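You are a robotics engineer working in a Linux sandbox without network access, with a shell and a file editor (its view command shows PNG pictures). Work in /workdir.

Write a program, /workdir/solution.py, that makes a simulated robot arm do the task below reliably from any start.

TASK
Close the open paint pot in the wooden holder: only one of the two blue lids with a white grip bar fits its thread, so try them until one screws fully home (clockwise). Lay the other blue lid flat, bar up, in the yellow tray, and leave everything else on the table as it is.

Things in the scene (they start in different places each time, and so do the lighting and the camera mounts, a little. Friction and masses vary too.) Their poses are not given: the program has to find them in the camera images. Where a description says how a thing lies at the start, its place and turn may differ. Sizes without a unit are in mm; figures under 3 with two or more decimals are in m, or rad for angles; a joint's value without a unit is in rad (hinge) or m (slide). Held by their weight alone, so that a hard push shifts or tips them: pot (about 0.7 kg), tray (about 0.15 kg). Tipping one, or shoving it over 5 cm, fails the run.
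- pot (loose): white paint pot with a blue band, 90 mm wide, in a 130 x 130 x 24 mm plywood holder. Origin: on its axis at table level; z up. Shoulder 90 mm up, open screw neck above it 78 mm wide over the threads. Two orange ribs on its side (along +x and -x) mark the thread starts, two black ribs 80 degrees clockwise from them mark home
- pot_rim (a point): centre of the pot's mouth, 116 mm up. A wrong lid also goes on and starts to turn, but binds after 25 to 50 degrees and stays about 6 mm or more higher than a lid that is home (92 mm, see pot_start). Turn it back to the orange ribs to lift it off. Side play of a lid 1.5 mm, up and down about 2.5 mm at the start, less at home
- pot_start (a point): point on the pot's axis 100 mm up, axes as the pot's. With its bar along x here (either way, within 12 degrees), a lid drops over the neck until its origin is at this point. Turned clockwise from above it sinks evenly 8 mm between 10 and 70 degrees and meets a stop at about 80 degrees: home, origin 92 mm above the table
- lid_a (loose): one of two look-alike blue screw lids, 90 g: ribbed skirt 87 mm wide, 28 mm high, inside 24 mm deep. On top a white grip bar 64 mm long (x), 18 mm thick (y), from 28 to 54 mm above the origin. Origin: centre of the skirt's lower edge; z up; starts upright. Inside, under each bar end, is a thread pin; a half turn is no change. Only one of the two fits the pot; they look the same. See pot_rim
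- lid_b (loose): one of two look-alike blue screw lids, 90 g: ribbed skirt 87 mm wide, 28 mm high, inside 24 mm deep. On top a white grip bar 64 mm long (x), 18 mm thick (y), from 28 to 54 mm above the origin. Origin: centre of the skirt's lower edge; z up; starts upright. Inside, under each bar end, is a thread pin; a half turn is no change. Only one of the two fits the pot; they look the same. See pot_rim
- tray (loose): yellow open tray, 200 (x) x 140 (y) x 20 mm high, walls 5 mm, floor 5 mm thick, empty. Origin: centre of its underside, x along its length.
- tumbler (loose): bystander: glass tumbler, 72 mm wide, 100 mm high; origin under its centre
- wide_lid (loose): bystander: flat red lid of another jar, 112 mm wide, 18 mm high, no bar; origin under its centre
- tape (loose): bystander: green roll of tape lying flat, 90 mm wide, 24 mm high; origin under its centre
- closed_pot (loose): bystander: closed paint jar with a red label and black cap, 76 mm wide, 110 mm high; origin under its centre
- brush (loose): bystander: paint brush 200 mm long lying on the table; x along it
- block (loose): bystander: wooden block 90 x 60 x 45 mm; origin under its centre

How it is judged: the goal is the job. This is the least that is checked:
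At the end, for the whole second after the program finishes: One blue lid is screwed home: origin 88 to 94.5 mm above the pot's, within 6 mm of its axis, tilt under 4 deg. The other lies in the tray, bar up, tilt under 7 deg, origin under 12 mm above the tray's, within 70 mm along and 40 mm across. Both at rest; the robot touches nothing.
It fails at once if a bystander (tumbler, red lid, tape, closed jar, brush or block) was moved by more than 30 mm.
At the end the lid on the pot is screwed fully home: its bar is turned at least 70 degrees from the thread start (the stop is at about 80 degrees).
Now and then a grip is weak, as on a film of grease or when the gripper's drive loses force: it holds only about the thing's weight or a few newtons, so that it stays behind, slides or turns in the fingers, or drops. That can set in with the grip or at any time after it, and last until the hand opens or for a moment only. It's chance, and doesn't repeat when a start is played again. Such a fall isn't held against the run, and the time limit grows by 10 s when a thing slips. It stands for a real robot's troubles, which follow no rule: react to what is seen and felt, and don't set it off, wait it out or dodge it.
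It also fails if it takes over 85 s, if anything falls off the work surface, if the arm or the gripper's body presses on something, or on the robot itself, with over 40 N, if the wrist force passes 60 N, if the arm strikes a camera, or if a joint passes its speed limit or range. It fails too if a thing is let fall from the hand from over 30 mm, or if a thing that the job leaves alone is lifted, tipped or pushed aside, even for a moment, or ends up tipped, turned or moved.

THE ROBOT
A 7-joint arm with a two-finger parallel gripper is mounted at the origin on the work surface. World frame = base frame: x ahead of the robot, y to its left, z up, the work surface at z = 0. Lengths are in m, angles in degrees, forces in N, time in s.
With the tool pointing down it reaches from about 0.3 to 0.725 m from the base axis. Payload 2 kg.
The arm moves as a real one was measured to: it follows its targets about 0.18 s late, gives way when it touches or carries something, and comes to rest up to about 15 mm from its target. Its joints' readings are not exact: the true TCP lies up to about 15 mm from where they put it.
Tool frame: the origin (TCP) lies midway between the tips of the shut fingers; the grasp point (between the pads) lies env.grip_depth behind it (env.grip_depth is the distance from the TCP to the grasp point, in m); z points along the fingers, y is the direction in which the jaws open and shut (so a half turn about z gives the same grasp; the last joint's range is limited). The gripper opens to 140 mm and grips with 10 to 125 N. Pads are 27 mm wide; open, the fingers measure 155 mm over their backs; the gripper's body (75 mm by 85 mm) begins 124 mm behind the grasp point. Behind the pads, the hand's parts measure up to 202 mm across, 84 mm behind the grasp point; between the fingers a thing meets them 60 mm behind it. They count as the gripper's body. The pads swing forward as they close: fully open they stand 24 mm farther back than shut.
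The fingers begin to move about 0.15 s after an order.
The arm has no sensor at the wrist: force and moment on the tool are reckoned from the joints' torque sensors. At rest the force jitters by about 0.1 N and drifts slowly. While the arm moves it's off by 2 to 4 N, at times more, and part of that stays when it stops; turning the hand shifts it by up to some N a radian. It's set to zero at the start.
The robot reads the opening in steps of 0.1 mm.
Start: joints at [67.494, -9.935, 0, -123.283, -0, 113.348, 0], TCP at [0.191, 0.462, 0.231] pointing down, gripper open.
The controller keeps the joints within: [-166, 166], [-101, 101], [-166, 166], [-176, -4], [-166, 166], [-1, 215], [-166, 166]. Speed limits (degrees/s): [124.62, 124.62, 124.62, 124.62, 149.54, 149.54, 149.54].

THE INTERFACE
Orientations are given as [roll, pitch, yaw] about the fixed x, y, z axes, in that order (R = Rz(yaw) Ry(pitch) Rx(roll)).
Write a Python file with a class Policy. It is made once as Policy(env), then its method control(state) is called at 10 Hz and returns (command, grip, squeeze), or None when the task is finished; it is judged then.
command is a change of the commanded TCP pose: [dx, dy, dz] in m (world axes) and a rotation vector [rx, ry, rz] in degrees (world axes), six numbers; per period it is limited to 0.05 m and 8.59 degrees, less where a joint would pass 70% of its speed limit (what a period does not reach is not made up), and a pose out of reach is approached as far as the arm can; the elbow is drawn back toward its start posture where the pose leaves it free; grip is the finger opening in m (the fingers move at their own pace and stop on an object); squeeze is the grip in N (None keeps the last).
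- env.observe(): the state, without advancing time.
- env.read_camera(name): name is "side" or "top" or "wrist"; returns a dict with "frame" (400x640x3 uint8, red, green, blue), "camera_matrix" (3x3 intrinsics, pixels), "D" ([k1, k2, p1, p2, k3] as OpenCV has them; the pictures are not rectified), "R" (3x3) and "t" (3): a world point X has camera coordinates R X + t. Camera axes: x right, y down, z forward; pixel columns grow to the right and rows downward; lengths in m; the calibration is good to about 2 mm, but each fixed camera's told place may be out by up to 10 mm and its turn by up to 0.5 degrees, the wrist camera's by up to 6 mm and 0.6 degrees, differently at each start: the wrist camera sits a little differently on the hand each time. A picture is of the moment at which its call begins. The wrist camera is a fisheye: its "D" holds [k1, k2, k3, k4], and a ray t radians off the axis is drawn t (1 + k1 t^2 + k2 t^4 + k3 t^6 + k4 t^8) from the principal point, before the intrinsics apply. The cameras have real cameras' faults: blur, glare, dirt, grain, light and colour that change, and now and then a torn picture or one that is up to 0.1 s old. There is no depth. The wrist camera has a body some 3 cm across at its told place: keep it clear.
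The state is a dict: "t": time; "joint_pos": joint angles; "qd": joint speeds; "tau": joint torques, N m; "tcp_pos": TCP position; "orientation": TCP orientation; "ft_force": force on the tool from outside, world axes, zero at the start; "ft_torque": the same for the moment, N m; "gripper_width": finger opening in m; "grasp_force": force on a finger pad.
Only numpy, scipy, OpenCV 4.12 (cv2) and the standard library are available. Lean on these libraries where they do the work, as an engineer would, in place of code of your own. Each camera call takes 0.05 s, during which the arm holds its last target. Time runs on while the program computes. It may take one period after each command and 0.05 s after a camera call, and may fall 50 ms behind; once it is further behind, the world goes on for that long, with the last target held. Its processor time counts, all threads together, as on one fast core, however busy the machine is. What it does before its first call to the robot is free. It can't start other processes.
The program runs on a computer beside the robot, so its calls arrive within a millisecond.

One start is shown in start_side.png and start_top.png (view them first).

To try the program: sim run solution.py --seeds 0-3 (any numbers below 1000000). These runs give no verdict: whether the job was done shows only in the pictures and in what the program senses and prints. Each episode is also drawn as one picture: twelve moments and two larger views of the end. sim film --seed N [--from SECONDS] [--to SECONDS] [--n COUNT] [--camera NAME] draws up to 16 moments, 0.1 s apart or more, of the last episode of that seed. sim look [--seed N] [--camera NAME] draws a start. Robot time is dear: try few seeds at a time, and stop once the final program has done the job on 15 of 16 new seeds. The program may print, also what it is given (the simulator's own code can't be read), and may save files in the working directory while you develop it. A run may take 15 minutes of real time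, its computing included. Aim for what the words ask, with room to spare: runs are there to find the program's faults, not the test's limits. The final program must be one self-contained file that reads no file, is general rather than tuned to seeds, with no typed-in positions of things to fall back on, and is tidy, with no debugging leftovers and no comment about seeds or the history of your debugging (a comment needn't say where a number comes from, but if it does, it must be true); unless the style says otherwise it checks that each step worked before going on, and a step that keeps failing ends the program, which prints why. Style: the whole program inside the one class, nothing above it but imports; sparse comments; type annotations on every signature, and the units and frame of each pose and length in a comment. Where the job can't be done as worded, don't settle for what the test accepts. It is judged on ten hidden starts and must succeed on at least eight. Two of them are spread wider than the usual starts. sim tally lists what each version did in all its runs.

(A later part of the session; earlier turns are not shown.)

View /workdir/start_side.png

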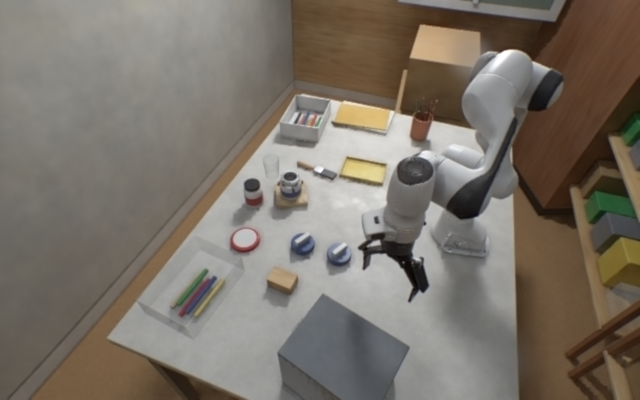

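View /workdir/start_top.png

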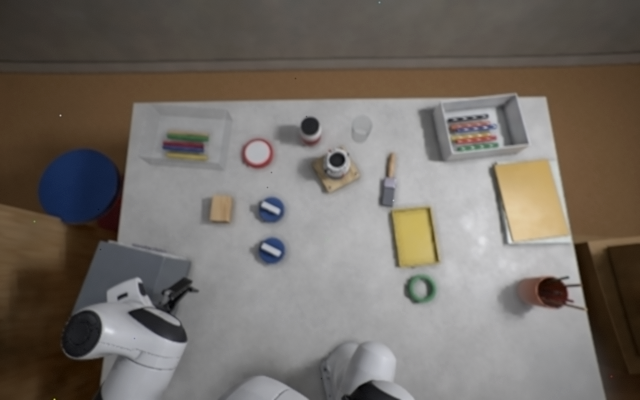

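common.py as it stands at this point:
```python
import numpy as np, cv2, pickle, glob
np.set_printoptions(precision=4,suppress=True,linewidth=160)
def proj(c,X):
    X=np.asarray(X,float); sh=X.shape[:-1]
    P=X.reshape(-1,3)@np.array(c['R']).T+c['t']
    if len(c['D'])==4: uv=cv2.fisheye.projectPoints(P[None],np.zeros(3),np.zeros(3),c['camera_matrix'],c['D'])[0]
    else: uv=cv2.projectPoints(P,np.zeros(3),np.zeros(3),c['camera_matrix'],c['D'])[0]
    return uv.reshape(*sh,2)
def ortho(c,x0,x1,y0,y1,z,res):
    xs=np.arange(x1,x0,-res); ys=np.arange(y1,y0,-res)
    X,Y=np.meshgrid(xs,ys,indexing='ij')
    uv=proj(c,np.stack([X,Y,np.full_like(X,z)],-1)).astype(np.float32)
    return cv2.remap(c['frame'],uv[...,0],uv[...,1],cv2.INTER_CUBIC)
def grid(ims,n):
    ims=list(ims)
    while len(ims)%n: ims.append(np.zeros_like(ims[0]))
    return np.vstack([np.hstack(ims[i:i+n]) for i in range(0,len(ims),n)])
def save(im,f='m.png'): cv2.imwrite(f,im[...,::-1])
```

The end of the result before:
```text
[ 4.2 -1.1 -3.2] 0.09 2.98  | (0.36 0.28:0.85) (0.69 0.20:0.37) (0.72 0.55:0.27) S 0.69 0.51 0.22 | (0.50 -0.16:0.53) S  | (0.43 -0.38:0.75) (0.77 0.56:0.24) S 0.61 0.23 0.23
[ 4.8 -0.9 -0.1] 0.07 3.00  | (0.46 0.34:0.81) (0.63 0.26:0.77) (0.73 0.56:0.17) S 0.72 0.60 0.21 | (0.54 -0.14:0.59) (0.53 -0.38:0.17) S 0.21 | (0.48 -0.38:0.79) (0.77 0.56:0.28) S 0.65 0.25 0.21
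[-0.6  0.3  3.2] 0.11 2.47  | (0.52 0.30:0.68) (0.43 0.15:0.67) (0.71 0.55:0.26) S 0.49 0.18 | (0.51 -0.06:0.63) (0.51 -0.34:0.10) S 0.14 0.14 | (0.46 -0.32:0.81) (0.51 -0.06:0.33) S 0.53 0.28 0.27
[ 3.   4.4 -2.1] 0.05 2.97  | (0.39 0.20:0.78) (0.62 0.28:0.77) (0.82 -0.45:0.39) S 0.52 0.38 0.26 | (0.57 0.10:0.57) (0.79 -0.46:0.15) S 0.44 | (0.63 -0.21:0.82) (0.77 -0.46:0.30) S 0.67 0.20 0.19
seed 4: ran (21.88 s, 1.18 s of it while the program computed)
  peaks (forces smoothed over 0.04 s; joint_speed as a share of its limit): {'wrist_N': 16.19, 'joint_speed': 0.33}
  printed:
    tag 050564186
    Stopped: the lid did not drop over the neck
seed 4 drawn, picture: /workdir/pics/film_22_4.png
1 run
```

```bash
cd /workdir; cat > show.py <<'E'
from common import *
import sys, solution
from scipy.spatial.transform import Rotation as Ro
P=solution.Policy; p=P.__new__(P)
def load(tag): return pickle.load(open(glob.glob(f'd/r_{tag}*')[0],'rb'))
def view(f):
    im=f['frame'].astype(np.float32); im/=np.median(im[:240:4,::4].reshape(-1,3),0); return P.View(im,*f['view'])
def draw(fs,k=3,half=110):
    f=fs[0]; v=view(f); im=cv2.resize(f['frame'],None,fx=k,fy=k,interpolation=cv2.INTER_CUBIC)
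    im=np.clip(im*(170/np.percentile(im,80)),0,255).astype(np.uint8)
    for f in fs:
        m=np.unpackbits(f['mask']).reshape(400,640)
        for V,_ in f['parts']:
            pts,_=p.outline(v,V,f['pose'])
            for u in p.project(v,p.carry(f['pose'],pts)):
                if 0<=u[0]<639 and 0<=u[1]<399 and not m[int(u[1]),int(u[0])]: cv2.circle(im,tuple(np.round(u*k+(k-1)/2).astype(int)),1,(0,255,0),-1)
    c=np.clip((p.project(v,f['pose'][None,:3,3]+[0,0,.03])[0]*k).astype(int),half*k,np.array([640,400])*k-half*k)
    im=im[c[1]-half*k:c[1]+half*k,c[0]-half*k:c[0]+half*k].copy()
    cv2.putText(im,'%.1f '%f['t']+' '.join('%s %.2f'%(g['who'],g['share']) for g in fs),(5,15),0,.5,(255,0,0),1); return im
def table(log,t0,t1,step=1):
    for l in log[::step]:
        st=l['st']
        if not t0<=st['t']<=t1: continue
        s='%5.2f %-14s z%.1f e%s %s F%s t7 %.2f w%.1f g%.0f'%(st['t'],l['ph'][:14],l['sta'][2]*1e3,((l['sta']-l['goal'])[:3]*1e3).round(1),np.degrees((l['sta']-l['goal'])[3:]).round(1),st['ft_force'].round(1),st['tau'][6],st['gripper_width']*1e3,st['grasp_force'])
        if l['held'] is not None:
            lid=l['hand']@l['held']; r=np.linalg.inv(l['pot'])@lid
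            if np.hypot(*r[:2,3])<.03: s+=' rel%s %.1f pot %.1f'%((r[:3,3]*1e3).round(1),np.degrees(p.wrap(-p.yaw(r),.7)),np.degrees(p.yaw(l['pot'])))
        print(s.replace('  ',' ').replace('[ ','['))
if __name__=='__main__':
    log,fits=load(sys.argv[1]); mode=sys.argv[2]; t0,t1=float(sys.argv[3]),float(sys.argv[4])
    if 't' in mode: table(log,t0,t1,int(sys.argv[5]) if len(sys.argv)>5 else 1)
    if 'f' in mode:
        G={}
        for f in fits:
            if t0<=f['t']<=t1 and f['who']!='<listcomp>' and f['who']!='calibrate':
                G.setdefault(f['t'],[]).append(f); q=np.linalg.inv(f['view'][3])@f['pose'] if f['who']=='see_held' else f['pose']
                print('%.2f %-9s %.2f'%(f['t'],f['who'],f['share']),(q[:3,3]*1e3).round(1),np.degrees([q[0,2],q[1,2],p.yaw(q)]).round(1))
        G=list(G.values()); G=[G[i] for i in np.unique(np.linspace(0,len(G)-1,9).round().astype(int))]
        save(grid([draw(g) for g in G],3))
E
python3 show.py 050564186 f 0 99; python3 show.py 050564186 t 6 99
```

View /workdir/m.png

```text
4.18 find_pot  0.62 [531.9 -81.1   0.9] [-0.9  1.1 48.9]
6.33 see_lid   0.81 [532.6 302.1   9.2] [-0.1  0.  92.1]
8.38 see_lid   0.74 [531.6 303.9   7.6] [-0.1  0.  92.3]
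10.63 see_held  0.57 [ 0.9 -0.1 34.2] [ 0.  -0.   0.3]
13.48 see_held  0.48 [ 1.1  0.2 34.3] [ 0.  -0.   0.3]
13.48 see_pot   0.80 [529.1 -76.   -0.4] [ 0.  -0.  48.2]
14.13 see_held  0.55 [ 1.2  0.1 35. ] [-0.  -0.   0.3]
14.13 see_pot   0.72 [529.8 -74.6  -0.8] [ 0.   0.  48.8]
14.68 see_held  0.52 [ 1.1  0.2 34.7] [-0.  -0.   0.3]
14.68 see_pot   0.71 [529.5 -74.8  -1.2] [ 0.   0.  48.9]
15.13 see_held  0.52 [ 1.1  0.3 34.8] [-0.  -0.   0.3]
15.13 see_pot   0.73 [529.4 -74.9  -1.5] [ 0.1  0.  48.9]
 6.03 grasp/travel/m z184.1 e[-0.9 -20.7 -0.9] [0.1 -0.4 -7.1] F[2.3 0.6 -1.4] t7 -0.30 w80.0 g0
 6.13 grasp/wait   z183.3 e[0.9 -8.4 -1.7] [0.1 -0.2 -3.8] F[1.9 -0.4 -1.3] t7 -0.32 w80.0 g0
 6.23 grasp/wait   z182.9 e[2.3 -0.8 -2.1] [0.1 -0. -1.8] F[2.6 -0.8 0. ] t7 -0.41 w80.0 g0
 6.33 grasp/move   z183.2 e[3.3 2. 2.5] [0.1 0.1 -0.8] F[2.1 -1.9 0.8] t7 -0.43 w80.0 g0
 6.48 grasp/move   z184.0 e[4.1 1.1 14.8] [0.1 0.1 -0.4] F[1.9 -2.2 0.8] t7 -0.53 w80.0 g0
 6.58 grasp/move   z183.8 e[4.7 -0.8 30.7] [0.1 0.1 -0.5] F[1.7 -2.2 1.3] t7 -0.55 w80.0 g0
 6.68 grasp/move   z180.9 e[4.9 -3.2 46.3] [-0.  0.3 -0.8] F[2.6 -1.9 2.9] t7 -0.47 w80.0 g0
 6.78 grasp/move   z171.6 e[5.1 -5. 55.5] [-0.1 0.6 -1. ] F[3.2 -1.3 3.7] t7 -0.45 w80.0 g0
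 6.88 grasp/move   z155.1 e[5.5 -5.1 55.2] [-0.1 0.6 -1. ] F[3.7 -1.2 2. ] t7 -0.36 w80.0 g0
 6.98 grasp/move   z134.4 e[4.9 -3.5 45.8] [-0.  0.7 -0.9] F[3.7 -1.6 0.8] t7 -0.42 w80.0 g0
 7.08 grasp/move   z113.5 e[3.1 -0.9 29.2] [0.  0.7 -0.6] F[2.6 -0.8 1.2] t7 -0.45 w80.0 g0
 7.18 grasp/settle/w z95.9 e[1.  1.6 11.6] [0.1 0.8 -0.3] F[3.9 -0.1 0.2] t7 -0.32 w80.0 g0
 7.28 grasp/settle/w z84.3 e[-0.7 2.7 0.1] [0.1 0.8 -0.1] F[3.8 0.3 0.3] t7 -0.30 w80.0 g0
 7.38 grasp/settle/w z79.7 e[-1.4 2.8 -4.5] [0.1 0.7 -0. ] F[4. 0.6 0.3] t7 -0.32 w80.0 g0
 7.48 grasp/settle  z79.7 e[-0.8 3.2 -4.5] [0.2 0.6 0. ] F[3.4 0.2 0.8] t7 -0.35 w80.0 g0
 7.58 grasp/settle  z80.2 e[-0.2 3.5 -4. ] [0.3 0.5 0. ] F[3. 0.4 0. ] t7 -0.35 w80.0 g0
 7.68 grasp/settle  z80.7 e[0.1 3.7 -3.5] [0.3 0.4 0. ] F[2.8 0.2 -0.6] t7 -0.33 w80.0 g0
 7.78 grasp/settle  z81.3 e[0.4 3.6 -2.9] [0.3 0.4 -0. ] F[3.1 0.5 -1.1] t7 -0.38 w80.0 g0
 7.88 grasp/settle  z81.9 e[0.8 3.5 -2.3] [0.4 0.3 -0. ] F[3.6 0.7 -1.3] t7 -0.30 w80.0 g0
 7.98 grasp/settle  z82.6 e[1.2 3.3 -1.6] [0.4 0.3 -0.1] F[3.2 1.1 -1.3] t7 -0.34 w80.0 g0
 8.08 grasp/settle  z83.2 e[1.6 3.2 -1. ] [0.4 0.2 -0.1] F[3.3 1.3 -1.7] t7 -0.33 w80.0 g0
 8.18 grasp/settle  z83.8 e[1.8 3.1 -0.5] [0.4 0.2 -0.1] F[3.4 1.3 -1.8] t7 -0.36 w80.0 g0
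 8.28 grasp/settle  z84.0 e[1.5 2.9 -0.2] [0.4 0.2 -0.1] F[3.6 1.7 -1.7] t7 -0.30 w80.0 g0
 8.38 grasp/move   z83.9 e[0.9 2.4 2.1] [0.3 0.2 -0.1] F[3.9 1.8 -1.6] t7 -0.23 w80.0 g0
 8.53 grasp/move   z83.7 e[-0.1 1.2 8.1] [0.2 0.2 -0. ] F[4.2 2.1 -1.4] t7 -0.22 w80.0 g0
 8.63 grasp/move   z83.0 e[-0.5 0.1 15.9] [0.1 0.3 -0.1] F[4.5 1.6 -1. ] t7 -0.20 w70.1 g0
 8.73 grasp/move   z80.9 e[-0.9 -1.2 23.1] [0.1 0.2 -0.1] F[4.2 1.2 -0.2] t7 -0.26 w50.3 g0
 8.83 grasp/move   z76.8 e[-1.8 -2.4 27.5] [0.2 0.1 -0.1] F[3.4 -0.5 0.5] t7 -0.25 w50.0 g0
 8.93 grasp/move   z70.0 e[-2.6 -3.1 27. ] [0.2 -0. -0.1] F[2.9 -1.  1.5] t7 -0.26 w50.0 g0
 9.03 grasp/move   z61.0 e[-3.2 -2.8 20.4] [0.1 0. 0. ] F[2.6 -0.7 0.7] t7 -0.24 w50.0 g0
 9.13 grasp/settle/w z51.7 e[-3.3 -1.8 11.1] [0.1 0.1 0.2] F[2.8 0. 1.5] t7 -0.20 w50.0 g0
 9.23 grasp/settle/w z44.2 e[-3.3 -1.  3.6] [0.1 0.2 0.3] F[2.6 0.4 1.8] t7 -0.18 w50.0 g0
 9.33 grasp/settle/w z40.0 e[-3.2 -0.6 -0.7] [0. 0.2 0.3] F[1.9 -0.2 1.3] t7 -0.24 w50.0 g0
 9.43 grasp/settle  z38.9 e[-2.7 -0.5 -1.7] [0. 0.1 0.3] F[1.5 -0.1 1.5] t7 -0.13 w50.0 g0
 9.53 grasp/settle  z39.0 e[-2.1 -0.6 -1.6] [0.1 0. 0.3] F[1.5 -0.3 2. ] t7 -0.10 w50.0 g0
 9.63 grasp/settle  z39.1 e[-1.8 -0.9 -1.6] [0.1 0. 0.2] F[1.7 -0.4 1.8] t7 -0.13 w50.0 g0
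 9.73 grasp/settle  z39.1 e[-1.7 -1.2 -1.6] [0. 0. 0.2] F[1.7 -0.4 1.4] t7 -0.04 w50.0 g0
 9.83 grasp/settle  z39.1 e[-1.6 -1.3 -1.6] [0. 0. 0.2] F[1.9 -0.4 1.2] t7 -0.06 w50.0 g0
 9.93 grasp/settle  z39.2 e[-1.5 -1.2 -1.5] [0. -0.  0.2] F[1.7 -0.4 1.3] t7 -0.04 w50.0 g0
10.03 grasp/settle  z39.6 e[-1.1 -0.8 -1.1] [0.1 -0.1 0.2] F[1.6 -0.5 0.8] t7 -0.08 w50.0 g0
10.13 grasp/wait   z40.1 e[-0.5 -0.3 -0.5] [0.1 -0.1 0.3] F[1.5 -0.6 0.6] t7 -0.09 w50.0 g0
10.23 grasp/wait   z40.6 e[0.1 0. 0. ] [0.1 -0.2 0.3] F[1.4 -0.3 0.5] t7 -0.05 w50.0 g0
10.33 grasp/wait   z40.9 e[0.5 0.1 0.3] [0.1 -0.2 0.2] F[1.1 -0.5 0.5] t7 -0.02 w40.1 g0
10.43 grasp/wait   z41.1 e[0.7 0. 0.5] [0.1 -0.3 0.2] F[-0.8 -2.1 10.4] t7 -0.01 w15.9 g39
10.53 grasp/wait   z41.9 e[1.5 0.5 1.3] [0.2 -0.4 0.2] F[1.2 -0.4 -0.1] t7 0.06 w14.4 g70
10.63 grasp     z41.7 e[1.4 0.4 1.1] [0.1 -0.3 0.2] F[1.1 -0.4 -0.2] t7 0.03 w14.4 g70
10.78 seat/travel/ri z41.4 e[1.3 0.3 -3.8] [0.1 -0.3 0.2] F[1.2 -0.2 0.5] t7 0.02 w14.4 g70
10.88 seat/travel/ri z41.4 e[1.3  0.3 -16.1] [0.1 -0.3 0.2] F[1.2 -0.1 0.9] t7 0.06 w14.4 g70
10.98 seat/travel/ri z41.6 e[1.3  0.3 -33.9] [0.1 -0.3 0.2] F[1.2 -0.2 -0.5] t7 0.09 w14.4 g70
11.08 seat/travel/ri z43.7 e[1.2  0.3 -52.9] [0. -0.2 0.3] F[1.6 -0.1 -2.1] t7 0.12 w14.4 g70
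11.18 seat/travel/ri z52.8 e[1.7  0.5 -66.1] [-0.1 -0.  0.2] F[1.6 0.2 -3.2] t7 0.08 w14.4 g70
11.28 seat/travel/ri z70.4 e[2.9  0.9 -69.8] [-0.2 -0.  0.2] F[1.2 0.7 -2.9] t7 0.11 w14.4 g70
11.38 seat/travel/ri z93.9 e[3.9  1.1 -64.2] [-0.2 -0.2 0.2] F[1.2 1.9 -1.7] t7 0.12 w14.4 g70
11.48 seat/travel/ri z119.3 e[3.8  0.6 -51.1] [-0.1 -0.4 0.1] F[2.1 1. -2.4] t7 0.08 w14.4 g70
11.58 seat/travel/ri z143.0 e[2.8 -0.6 -32. ] [-0.1 -0.5 0. ] F[1.9 0.1 -2.1] t7 0.02 w14.4 g70
11.68 seat/travel/mo z161.9 e[1.4  3. -13.1] [-0.2 -0.6 0.5] F[3.  0.2 -1.7] t7 0.08 w14.4 g70
11.78 seat/travel/mo z173.7 e[0.4 15.8 -1.3] [-0.3 -0.5 2. ] F[3.4 0.7 -1. ] t7 0.14 w14.4 g70
11.88 seat/travel/mo z177.9 e[-0. 35.4 2.9] [-0.3 -0.4 4.4] F[3.  1.4 -1.1] t7 0.26 w14.4 g70
11.98 seat/travel/mo z177.5 e[1.7 57.2 2.5] [-0.5 -0.3 7. ] F[2.2 3.1 -0.9] t7 0.57 w14.4 g70
12.08 seat/travel/mo z175.8 e[6.1 75.8 0.8] [-0.8 -0.1 9.3] F[3.2 3.3 -1.4] t7 0.66 w14.4 g70
12.18 seat/travel/mo z173.2 e[9.4 87. -1.8] [-1.2 0.3 11. ] F[3.1 4.9 -2.1] t7 0.64 w14.4 g70
12.28 seat/travel/mo z172.3 e[11.4 92.2 -2.7] [-1.4 0.7 12. ] F[3.2 2. -1.8] t7 0.61 w14.4 g70
12.38 seat/travel/mo z173.7 e[12.9 93.4 -1.3] [-1.3 0.8 12.5] F[1.8 3.5 0.5] t7 0.59 w14.4 g70
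12.48 seat/travel/mo z176.3 e[12.9 91.5 1.3] [-1.1 0.7 12.6] F[2.  2.3 -1.8] t7 0.57 w14.4 g70
12.58 seat/travel/mo z178.4 e[11. 86.7 3.4] [-0.7 0.6 12.2] F[0.7 2.5 -1.1] t7 0.52 w14.4 g70
12.68 seat/travel/mo z179.0 e[8.2 79.  4. ] [-0.3 0.4 11.4] F[2.  1.6 -0. ] t7 0.60 w14.4 g70
12.78 seat/travel/mo z178.0 e[4.8 68.1 3. ] [0.  0.3 10.2] F[1.3 0.5 -0.1] t7 0.50 w14.4 g70
12.88 seat/travel/mo z176.5 e[1.3 54.6 1.5] [0.3 0.2 8.6] F[1.1 2.2 -2.1] t7 0.52 w14.4 g70
12.98 seat/travel/mo z175.2 e[-1.8 39.1 0.2] [0.5 0.2 6.6] F[1.5 0.8 -0.2] t7 0.60 w14.4 g70
13.08 seat/travel/mo z174.4 e[-3.9 21.1 -0.6] [0.5 0.1 4.2] F[0.6 1.9 -0.8] t7 0.55 w14.4 g70 rel[14.5 17.2 139.7] -3.9 pot 48.9
13.18 seat/wait   z174.5 e[-5.2 5. -0.5] [0.5 -0.  2. ] F[1. 2. 0.] t7 0.53 w14.4 g70 rel[1.6  7.5 139.8] -1.7 pot 48.9
13.28 seat/wait   z174.6 e[-6. -3.8 -0.4] [0.5 -0.1 0.6] F[1.6 2.7 0.3] t7 0.56 w14.4 g70 rel[-5.6  2.2 139.9] -0.4 pot 48.9
13.38 seat/wait   z174.7 e[-6.3 -6.3 -0.3] [0.5 -0.1 -0.1] F[1.6 3.1 0.3] t7 0.60 w14.4 g70 rel[-7.7  0.8 139.9] 0.3 pot 48.9
13.48 seat/move   z174.7 e[-5.9 -4.9 2.6] [0.5 -0.1 -0. ] F[1.5 2.6 -0. ] t7 0.56 w14.4 g70 rel[-7.5  0.7 140.9] -0.2 pot 48.2
13.63 seat/move   z174.8 e[-5.1 -1.2 8.1] [0.4 -0.1 0.4] F[1.4 2.3 -0.1] t7 0.60 w14.4 g70 rel[-4.1  2.9 141. ] -0.3 pot 48.2
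13.73 seat/move   z174.9 e[-4.5 0.1 11.1] [0.4 -0.2 0.6] F[1.4 2.2 -0.2] t7 0.56 w14.4 g70 rel[-2.7  3.6 141.1] -0.3 pot 48.2
13.83 seat/wait   z174.2 e[-3.6 0.5 10.4] [0.3 -0.2 0.4] F[1.5 2.3 0.3] t7 0.62 w14.4 g70 rel[-1.8  3. 140.4] -0.1 pot 48.2
13.93 seat/wait   z171.5 e[-2.6 -0.2 7.6] [0.2 -0.3 0.1] F[1.6 2.8 0.4] t7 0.58 w14.4 g70 rel[-1.6  1.8 137.6] 0.1 pot 48.2
14.03 seat/wait   z168.1 e[-2.1 -1.1 4.2] [0.1 -0.1 -0. ] F[1.8 2.4 0.9] t7 0.61 w14.4 g70 rel[-2.1  0.9 134.3] 0.3 pot 48.2
14.13 seat/move   z165.5 e[-2.2 -2.2 5.5] [0.1 -0. -0.4] F[1.7 2.4 0.9] t7 0.62 w14.4 g70 rel[-3.8  0. 131.4] 1.1 pot 48.8
14.28 seat/move   z163.8 e[-2. -2.4 7.7] [0.  0. -0.7] F[1.5 2.3 0.5] t7 0.57 w14.4 g70 rel[-3.2 -0.1 129.7] 1.0 pot 48.8
14.38 seat/wait   z163.1 e[-1. -1.7 6.9] [-0. -0. -0.6] F[1.1 2.3 0.9] t7 0.40 w14.4 g70 rel[-2.  -0.4 128.9] 0.9 pot 48.8
14.48 seat/wait   z161.1 e[0.2 -0.8 4.9] [-0.1 -0.1 -0.5] F[1.7 2.6 0.5] t7 0.37 w14.4 g70 rel[-0.5 -0.8 126.9] 0.8 pot 48.8
14.58 seat/wait   z158.4 e[0.8 -0.1 2.2] [-0.1 -0.1 -0.4] F[1.6 2.2 0.9] t7 0.33 w14.4 g70 rel[0.3 -0.7 124.2] 0.7 pot 48.8
14.68 seat/move   z156.8 e[1.2 0.2 1.3] [-0.2 -0. -0.4] F[1.1 2.5 4.2] t7 0.24 w14.4 g70 rel[0.8 -0.8 123.3] 0.7 pot 48.9
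14.83 seat/wait   z156.9 e[1.2 0.1 1.3] [-0.2 -0. -0.4] F[1.3 3. 4.7] t7 0.24 w14.4 g70 rel[0.8 -0.9 123.3] 0.7 pot 48.9
14.93 seat/wait   z156.9 e[1.2 0. 1.4] [-0.2 -0. -0.4] F[1.3 3.2 4.5] t7 0.23 w14.4 g70 rel[0.7 -0.9 123.4] 0.7 pot 48.9
15.03 seat/wait   z156.9 e[1.2 0. 1.4] [-0.2 -0. -0.4] F[1.3 3.2 4.4] t7 0.13 w14.4 g70 rel[0.7 -0.9 123.4] 0.7 pot 48.9
15.13 seat/move   z156.9 e[1.3 0.1 1.7] [-0.2 -0. -0.4] F[1.5 3.1 4.4] t7 0.08 w14.4 g70 rel[0.8 -1. 123.7] 0.7 pot 48.9
15.28 seat/settle/wa z156.9 e[1.3 -0.  1.7] [-0.2 -0. -0.5] F[1.7 3.2 4.1] t7 0.05 w14.4 g70 rel[0.7 -1.1 123.7] 0.7 pot 48.9
15.38 seat/settle/wa z156.9 e[1.3 -0.2 1.7] [-0.2 -0. -0.5] F[1.6 3.3 4.3] t7 -0.12 w14.4 g70 rel[0.6 -1.2 123.7] 0.7 pot 48.9
15.48 seat/settle/wa z156.9 e[1.3 -0.3 1.7] [-0.2 -0. -0.5] F[1.5 3.4 4.6] t7 -0.09 w14.4 g70 rel[0.6 -1.3 123.7] 0.8 pot 48.9
15.58 seat/settle  z156.9 e[1.3 -0.3 1.6] [-0.2 -0. -0.5] F[1.6 3.3 5. ] t7 -0.22 w14.4 g70 rel[0.6 -1.3 123.6] 0.8 pot 48.9
15.68 seat/settle  z156.8 e[1.3 -0.3 1.6] [-0.2 -0. -0.5] F[1.6 3.3 5.5] t7 -0.28 w14.4 g70 rel[0.6 -1.3 123.6] 0.8 pot 48.9
15.78 seat/settle  z156.8 e[1.3 -0.3 1.5] [-0.2 -0. -0.5] F[1.5 3.3 6. ] t7 -0.32 w14.4 g70 rel[0.6 -1.3 123.5] 0.8 pot 48.9
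15.88 seat/settle  z156.7 e[1.3 -0.3 1.5] [-0.2 -0. -0.5] F[1.5 3.2 6.4] t7 -0.37 w14.4 g70 rel[0.6 -1.3 123.5] 0.8 pot 48.9
15.98 seat/settle  z156.7 e[1.3 -0.3 1.5] [-0.2 -0.1 -0.6] F[1.5 3.3 6.6] t7 -0.40 w14.4 g70 rel[0.6 -1.3 123.5] 0.8 pot 48.9
16.08 seat/settle  z156.7 e[1.3 -0.3 1.4] [-0.2 -0.1 -0.6] F[1.5 3.2 7. ] t7 -0.41 w14.4 g70 rel[0.6 -1.3 123.4] 0.8 pot 48.9
16.18 seat/settle  z156.6 e[1.3 -0.3 1.4] [-0.2 -0.1 -0.5] F[1.3 3.2 7.3] t7 -0.50 w14.4 g70 rel[0.6 -1.3 123.4] 0.8 pot 48.9
16.28 seat/settle  z156.6 e[1.3 -0.2 1.4] [-0.2 -0.1 -0.5] F[1.2 3. 7.4] t7 -0.56 w14.4 g71 rel[0.6 -1.2 123.4] 0.7 pot 48.9
16.38 seat/settle  z156.6 e[1.3 -0.2 1.4] [-0.1 -0.1 -0.4] F[1.1 2.9 7.7] t7 -0.51 w14.4 g71 rel[0.6 -1.2 123.4] 0.7 pot 48.9
16.48 seat/settle  z156.6 e[1.3 -0.2 1.4] [-0.1 -0.1 -0.3] F[1.2 3. 8.1] t7 -0.48 w14.4 g71 rel[0.7 -1.1 123.4] 0.6 pot 48.9
16.58 seat/settle  z156.6 e[1.2 -0.2 1.4] [-0.1 -0.1 -0.3] F[1.5 3.1 8. ] t7 -0.53 w14.4 g71 rel[0.7 -1.1 123.4] 0.5 pot 48.9
16.68 seat/settle  z156.6 e[1.2 -0.1 1.4] [-0.1 -0.1 -0.2] F[1.6 3.1 8.3] t7 -0.55 w14.4 g71 rel[0.7 -1.1 123.4] 0.5 pot 48.9
16.78 seat/settle  z156.6 e[1.1 -0.1 1.4] [-0.1 -0.2 -0.2] F[1.7 3. 8.2] t7 -0.50 w14.4 g71 rel[0.7 -1. 123.4] 0.5 pot 48.9
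16.88 seat/settle  z156.6 e[1.1 -0.1 1.4] [-0.1 -0.2 -0.2] F[1.7 2.9 8.3] t7 -0.46 w14.4 g71 rel[0.7 -1. 123.4] 0.4 pot 48.9
16.98 seat/settle  z156.6 e[1.1 -0.1 1.4] [-0.1 -0.2 -0.1] F[1.7 2.9 8.5] t7 -0.52 w14.4 g71 rel[0.7 -1. 123.4] 0.4 pot 48.9
17.08 seat/settle  z156.6 e[1.1 -0.1 1.4] [-0.1 -0.2 -0.1] F[1.8 3. 8.6] t7 -0.54 w14.4 g71 rel[0.7 -0.9 123.4] 0.4 pot 48.9
17.18 seat/settle  z156.6 e[1. -0.  1.4] [-0. -0.2 -0.1] F[1.7 2.9 8.8] t7 -0.48 w14.4 g71 rel[0.7 -0.9 123.4] 0.4 pot 48.9
17.28 seat/settle  z156.6 e[1. -0.  1.3] [-0. -0.2 -0.1] F[1.9 2.9 9. ] t7 -0.49 w14.4 g71 rel[0.7 -0.9 123.3] 0.4 pot 48.9
17.38 seat/settle  z156.6 e[1. -0.1 1.3] [-0. -0.2 -0.1] F[2. 3. 9.1] t7 -0.49 w14.4 g71 rel[0.7 -0.9 123.3] 0.3 pot 48.9
17.48 seat/settle  z156.5 e[1. -0.  1.3] [-0. -0.2 -0.1] F[2.1 2.9 9.3] t7 -0.47 w14.4 g71 rel[0.7 -0.9 123.3] 0.3 pot 48.9
17.58 seat      z156.5 e[1. -0.  3.1] [-0. -0.2 -0. ] F[2.2 3. 9.3] t7 -0.49 w14.4 g71 rel[0.7 -0.9 123.3] 0.3 pot 48.9
17.68 seat      z156.5 e[0.9 -0.  4.8] [-0. -0.2 -0. ] F[2.4 3. 9.6] t7 -0.48 w14.4 g71 rel[0.7 -0.8 123.3] 0.3 pot 48.9
17.78 seat      z156.5 e[1. -0.  6.2] [-0. -0.2 -0. ] F[2.3 3. 10.3] t7 -0.43 w14.4 g71 rel[0.7 -0.8 123.2] 0.3 pot 48.9
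17.88 seat      z156.3 e[0.9 0. 7.3] [-0. -0.2 -0. ] F[2.1 3.1 11.4] t7 -0.48 w14.4 g71 rel[0.7 -0.8 123.1] 0.3 pot 48.9
17.98 seat      z156.2 e[0.9 0.1 8.2] [-0. -0.3 0. ] F[2.1 3.2 12.1] t7 -0.47 w14.4 g71 rel[0.7 -0.7 123. ] 0.3 pot 48.9
18.08 seat      z156.2 e[0.9 0.1 8.9] [-0. -0.3 0. ] F[2.1 3.1 12.7] t7 -0.48 w14.4 g71 rel[0.7 -0.7 123. ] 0.3 pot 48.9
18.18 seat      z153.3 e[-1.9 -0.1 8. ] [0. 0. 0.] F[2.3 1.1 2.1] t7 -0.44 w14.4 g70 rel[-1.3  1.4 120.1] 0.3 pot 48.9
18.28 seat      z145.6 e[-5.5 -0.8 2.3] [0.  0.2 -0. ] F[3.1 1.1 -0. ] t7 -0.45 w14.4 g70 rel[-4.3  3.7 112.4] 0.3 pot 48.9
18.38 seat      z140.2 e[-6. -0.9 -2.1] [0. 0.2 0. ] F[0.3 -0.4 12.2] t7 -0.38 w14.4 g72 rel[-4.6  4. 107. ] 0.3 pot 48.9
18.48 seat      z140.2 e[-5.8 -0.9 -0.2] [0. 0.2 0. ] F[1.4 0.2 6.9] t7 -0.40 w14.4 g71 rel[-4.6  3.9 106.9] 0.3 pot 48.9
18.58 seat      z140.2 e[-5.8 -0.9 1.8] [0. 0.2 0. ] F[1.1 -0.  7. ] t7 -0.37 w14.4 g71 rel[-4.5  3.9 107. ] 0.3 pot 48.9
18.68 seat      z140.2 e[-5.8 -0.9 3.9] [0. 0.2 0. ] F[0.7 -0.2 7. ] t7 -0.36 w14.4 g71 rel[-4.5  3.8 107. ] 0.3 pot 48.9
18.78 seat      z140.2 e[-5.7 -0.8 5.8] [0. 0.1 0. ] F[0.3 -0.3 7.6] t7 -0.34 w14.4 g71 rel[-4.5  3.8 106.9] 0.3 pot 48.9
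18.88 seat      z140.1 e[-5.7 -0.8 7.7] [0. 0.1 0. ] F[-0.3 -0.4 9. ] t7 -0.32 w14.4 g71 rel[-4.4  3.8 106.9] 0.2 pot 48.9
18.98 seat      z140.0 e[-5.7 -0.8 9.1] [0. 0.1 0. ] F[-0.8 -0.6 10.3] t7 -0.37 w14.4 g71 rel[-4.4  3.8 106.8] 0.2 pot 48.9
19.08 seat      z140.0 e[-5.6 -0.8 10.3] [0. 0.1 0. ] F[-1.3 -0.7 11.4] t7 -0.26 w14.4 g71 rel[-4.4  3.8 106.8] 0.2 pot 48.9
19.18 seat      z140.0 e[-5.6 -0.8 11.2] [0. 0.1 0. ] F[-1.6 -0.6 11.9] t7 -0.31 w14.4 g71 rel[-4.3  3.8 106.7] 0.2 pot 48.9
19.28 seat      z139.9 e[-5.4 -0.7 12.2] [0. 0.1 0.1] F[-1.8 -0.8 12.2] t7 -0.31 w14.4 g71 rel[-4.1  3.6 106.7] 0.2 pot 48.9
19.38 seat      z139.9 e[-5.1 -0.6 12.9] [-0.  0.  0.1] F[-2.2 -1.1 12.8] t7 -0.30 w14.4 g71 rel[-3.8  3.4 106.7] 0.2 pot 48.9
19.48 seat      z139.9 e[-5. -0.6 13.6] [-0.  0.  0.1] F[-2.3 -1.1 13.1] t7 -0.33 w14.4 g71 rel[-3.7  3.4 106.7] 0.2 pot 48.9
19.58 seat      z139.9 e[-4.9 -0.5 14.2] [-0. -0.  0.1] F[-2.5 -1. 13.3] t7 -0.27 w14.4 g71 rel[-3.6  3.3 106.7] 0.2 pot 48.9
19.68 seat      z139.9 e[-4.6 -0.4 14.6] [-0. -0.  0.1] F[-2.7 -1. 13.8] t7 -0.31 w14.4 g71 rel[-3.3  3.2 106.7] 0.2 pot 48.9
19.78 seat      z139.9 e[-4.6 -0.4 14.9] [-0. -0.  0.1] F[-3. -0.9 14.3] t7 -0.27 w14.4 g71 rel[-3.3  3.2 106.6] 0.2 pot 48.9
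19.88 seat      z139.8 e[-4.6 -0.4 15.1] [-0. -0.  0.1] F[-3.1 -1. 14.7] t7 -0.28 w14.4 g71 rel[-3.3  3.2 106.6] 0.2 pot 48.9
19.98 seat      z139.8 e[-4.3 -0.3 15.3] [-0. -0.1 0.1] F[-3.1 -0.9 14.8] t7 -0.19 w14.4 g71 rel[-3.1  3. 106.6] 0.2 pot 48.9
20.08 seat      z139.8 e[-4.2 -0.3 15.4] [-0. -0.1 0.1] F[-3.2 -1. 14.9] t7 -0.19 w14.4 g71 rel[-3.  3. 106.6] 0.2 pot 48.9
20.18 seat      z139.8 e[-4.2 -0.2 15.5] [-0. -0.1 0.1] F[-3.3 -1. 15.1] t7 -0.20 w14.4 g71 rel[-2.9  3. 106.6] 0.2 pot 48.9
20.28 seat      z139.8 e[-4.2 -0.2 15.4] [-0. -0.1 0.1] F[-3.3 -1.1 15.4] t7 -0.16 w14.4 g71 rel[-2.9  3. 106.6] 0.2 pot 48.9
20.38 seat      z139.8 e[-4.2 -0.2 15.4] [-0. -0.1 0.1] F[-3.3 -1.1 15.4] t7 -0.22 w14.4 g71 rel[-2.9  3. 106.5] 0.2 pot 48.9
20.48 seat      z139.8 e[-4.2 -0.2 15.3] [-0. -0.1 0.1] F[-3.3 -1.2 15.7] t7 -0.13 w14.4 g71 rel[-2.9  3. 106.5] 0.2 pot 48.9
20.58        z139.8 e[-4.2 -0.2 15.3] [-0. -0.1 0.1] F[-3.4 -1.2 15.8] t7 -0.13 w14.4 g71 rel[-2.9  3. 106.5] 0.2 pot 48.9
```

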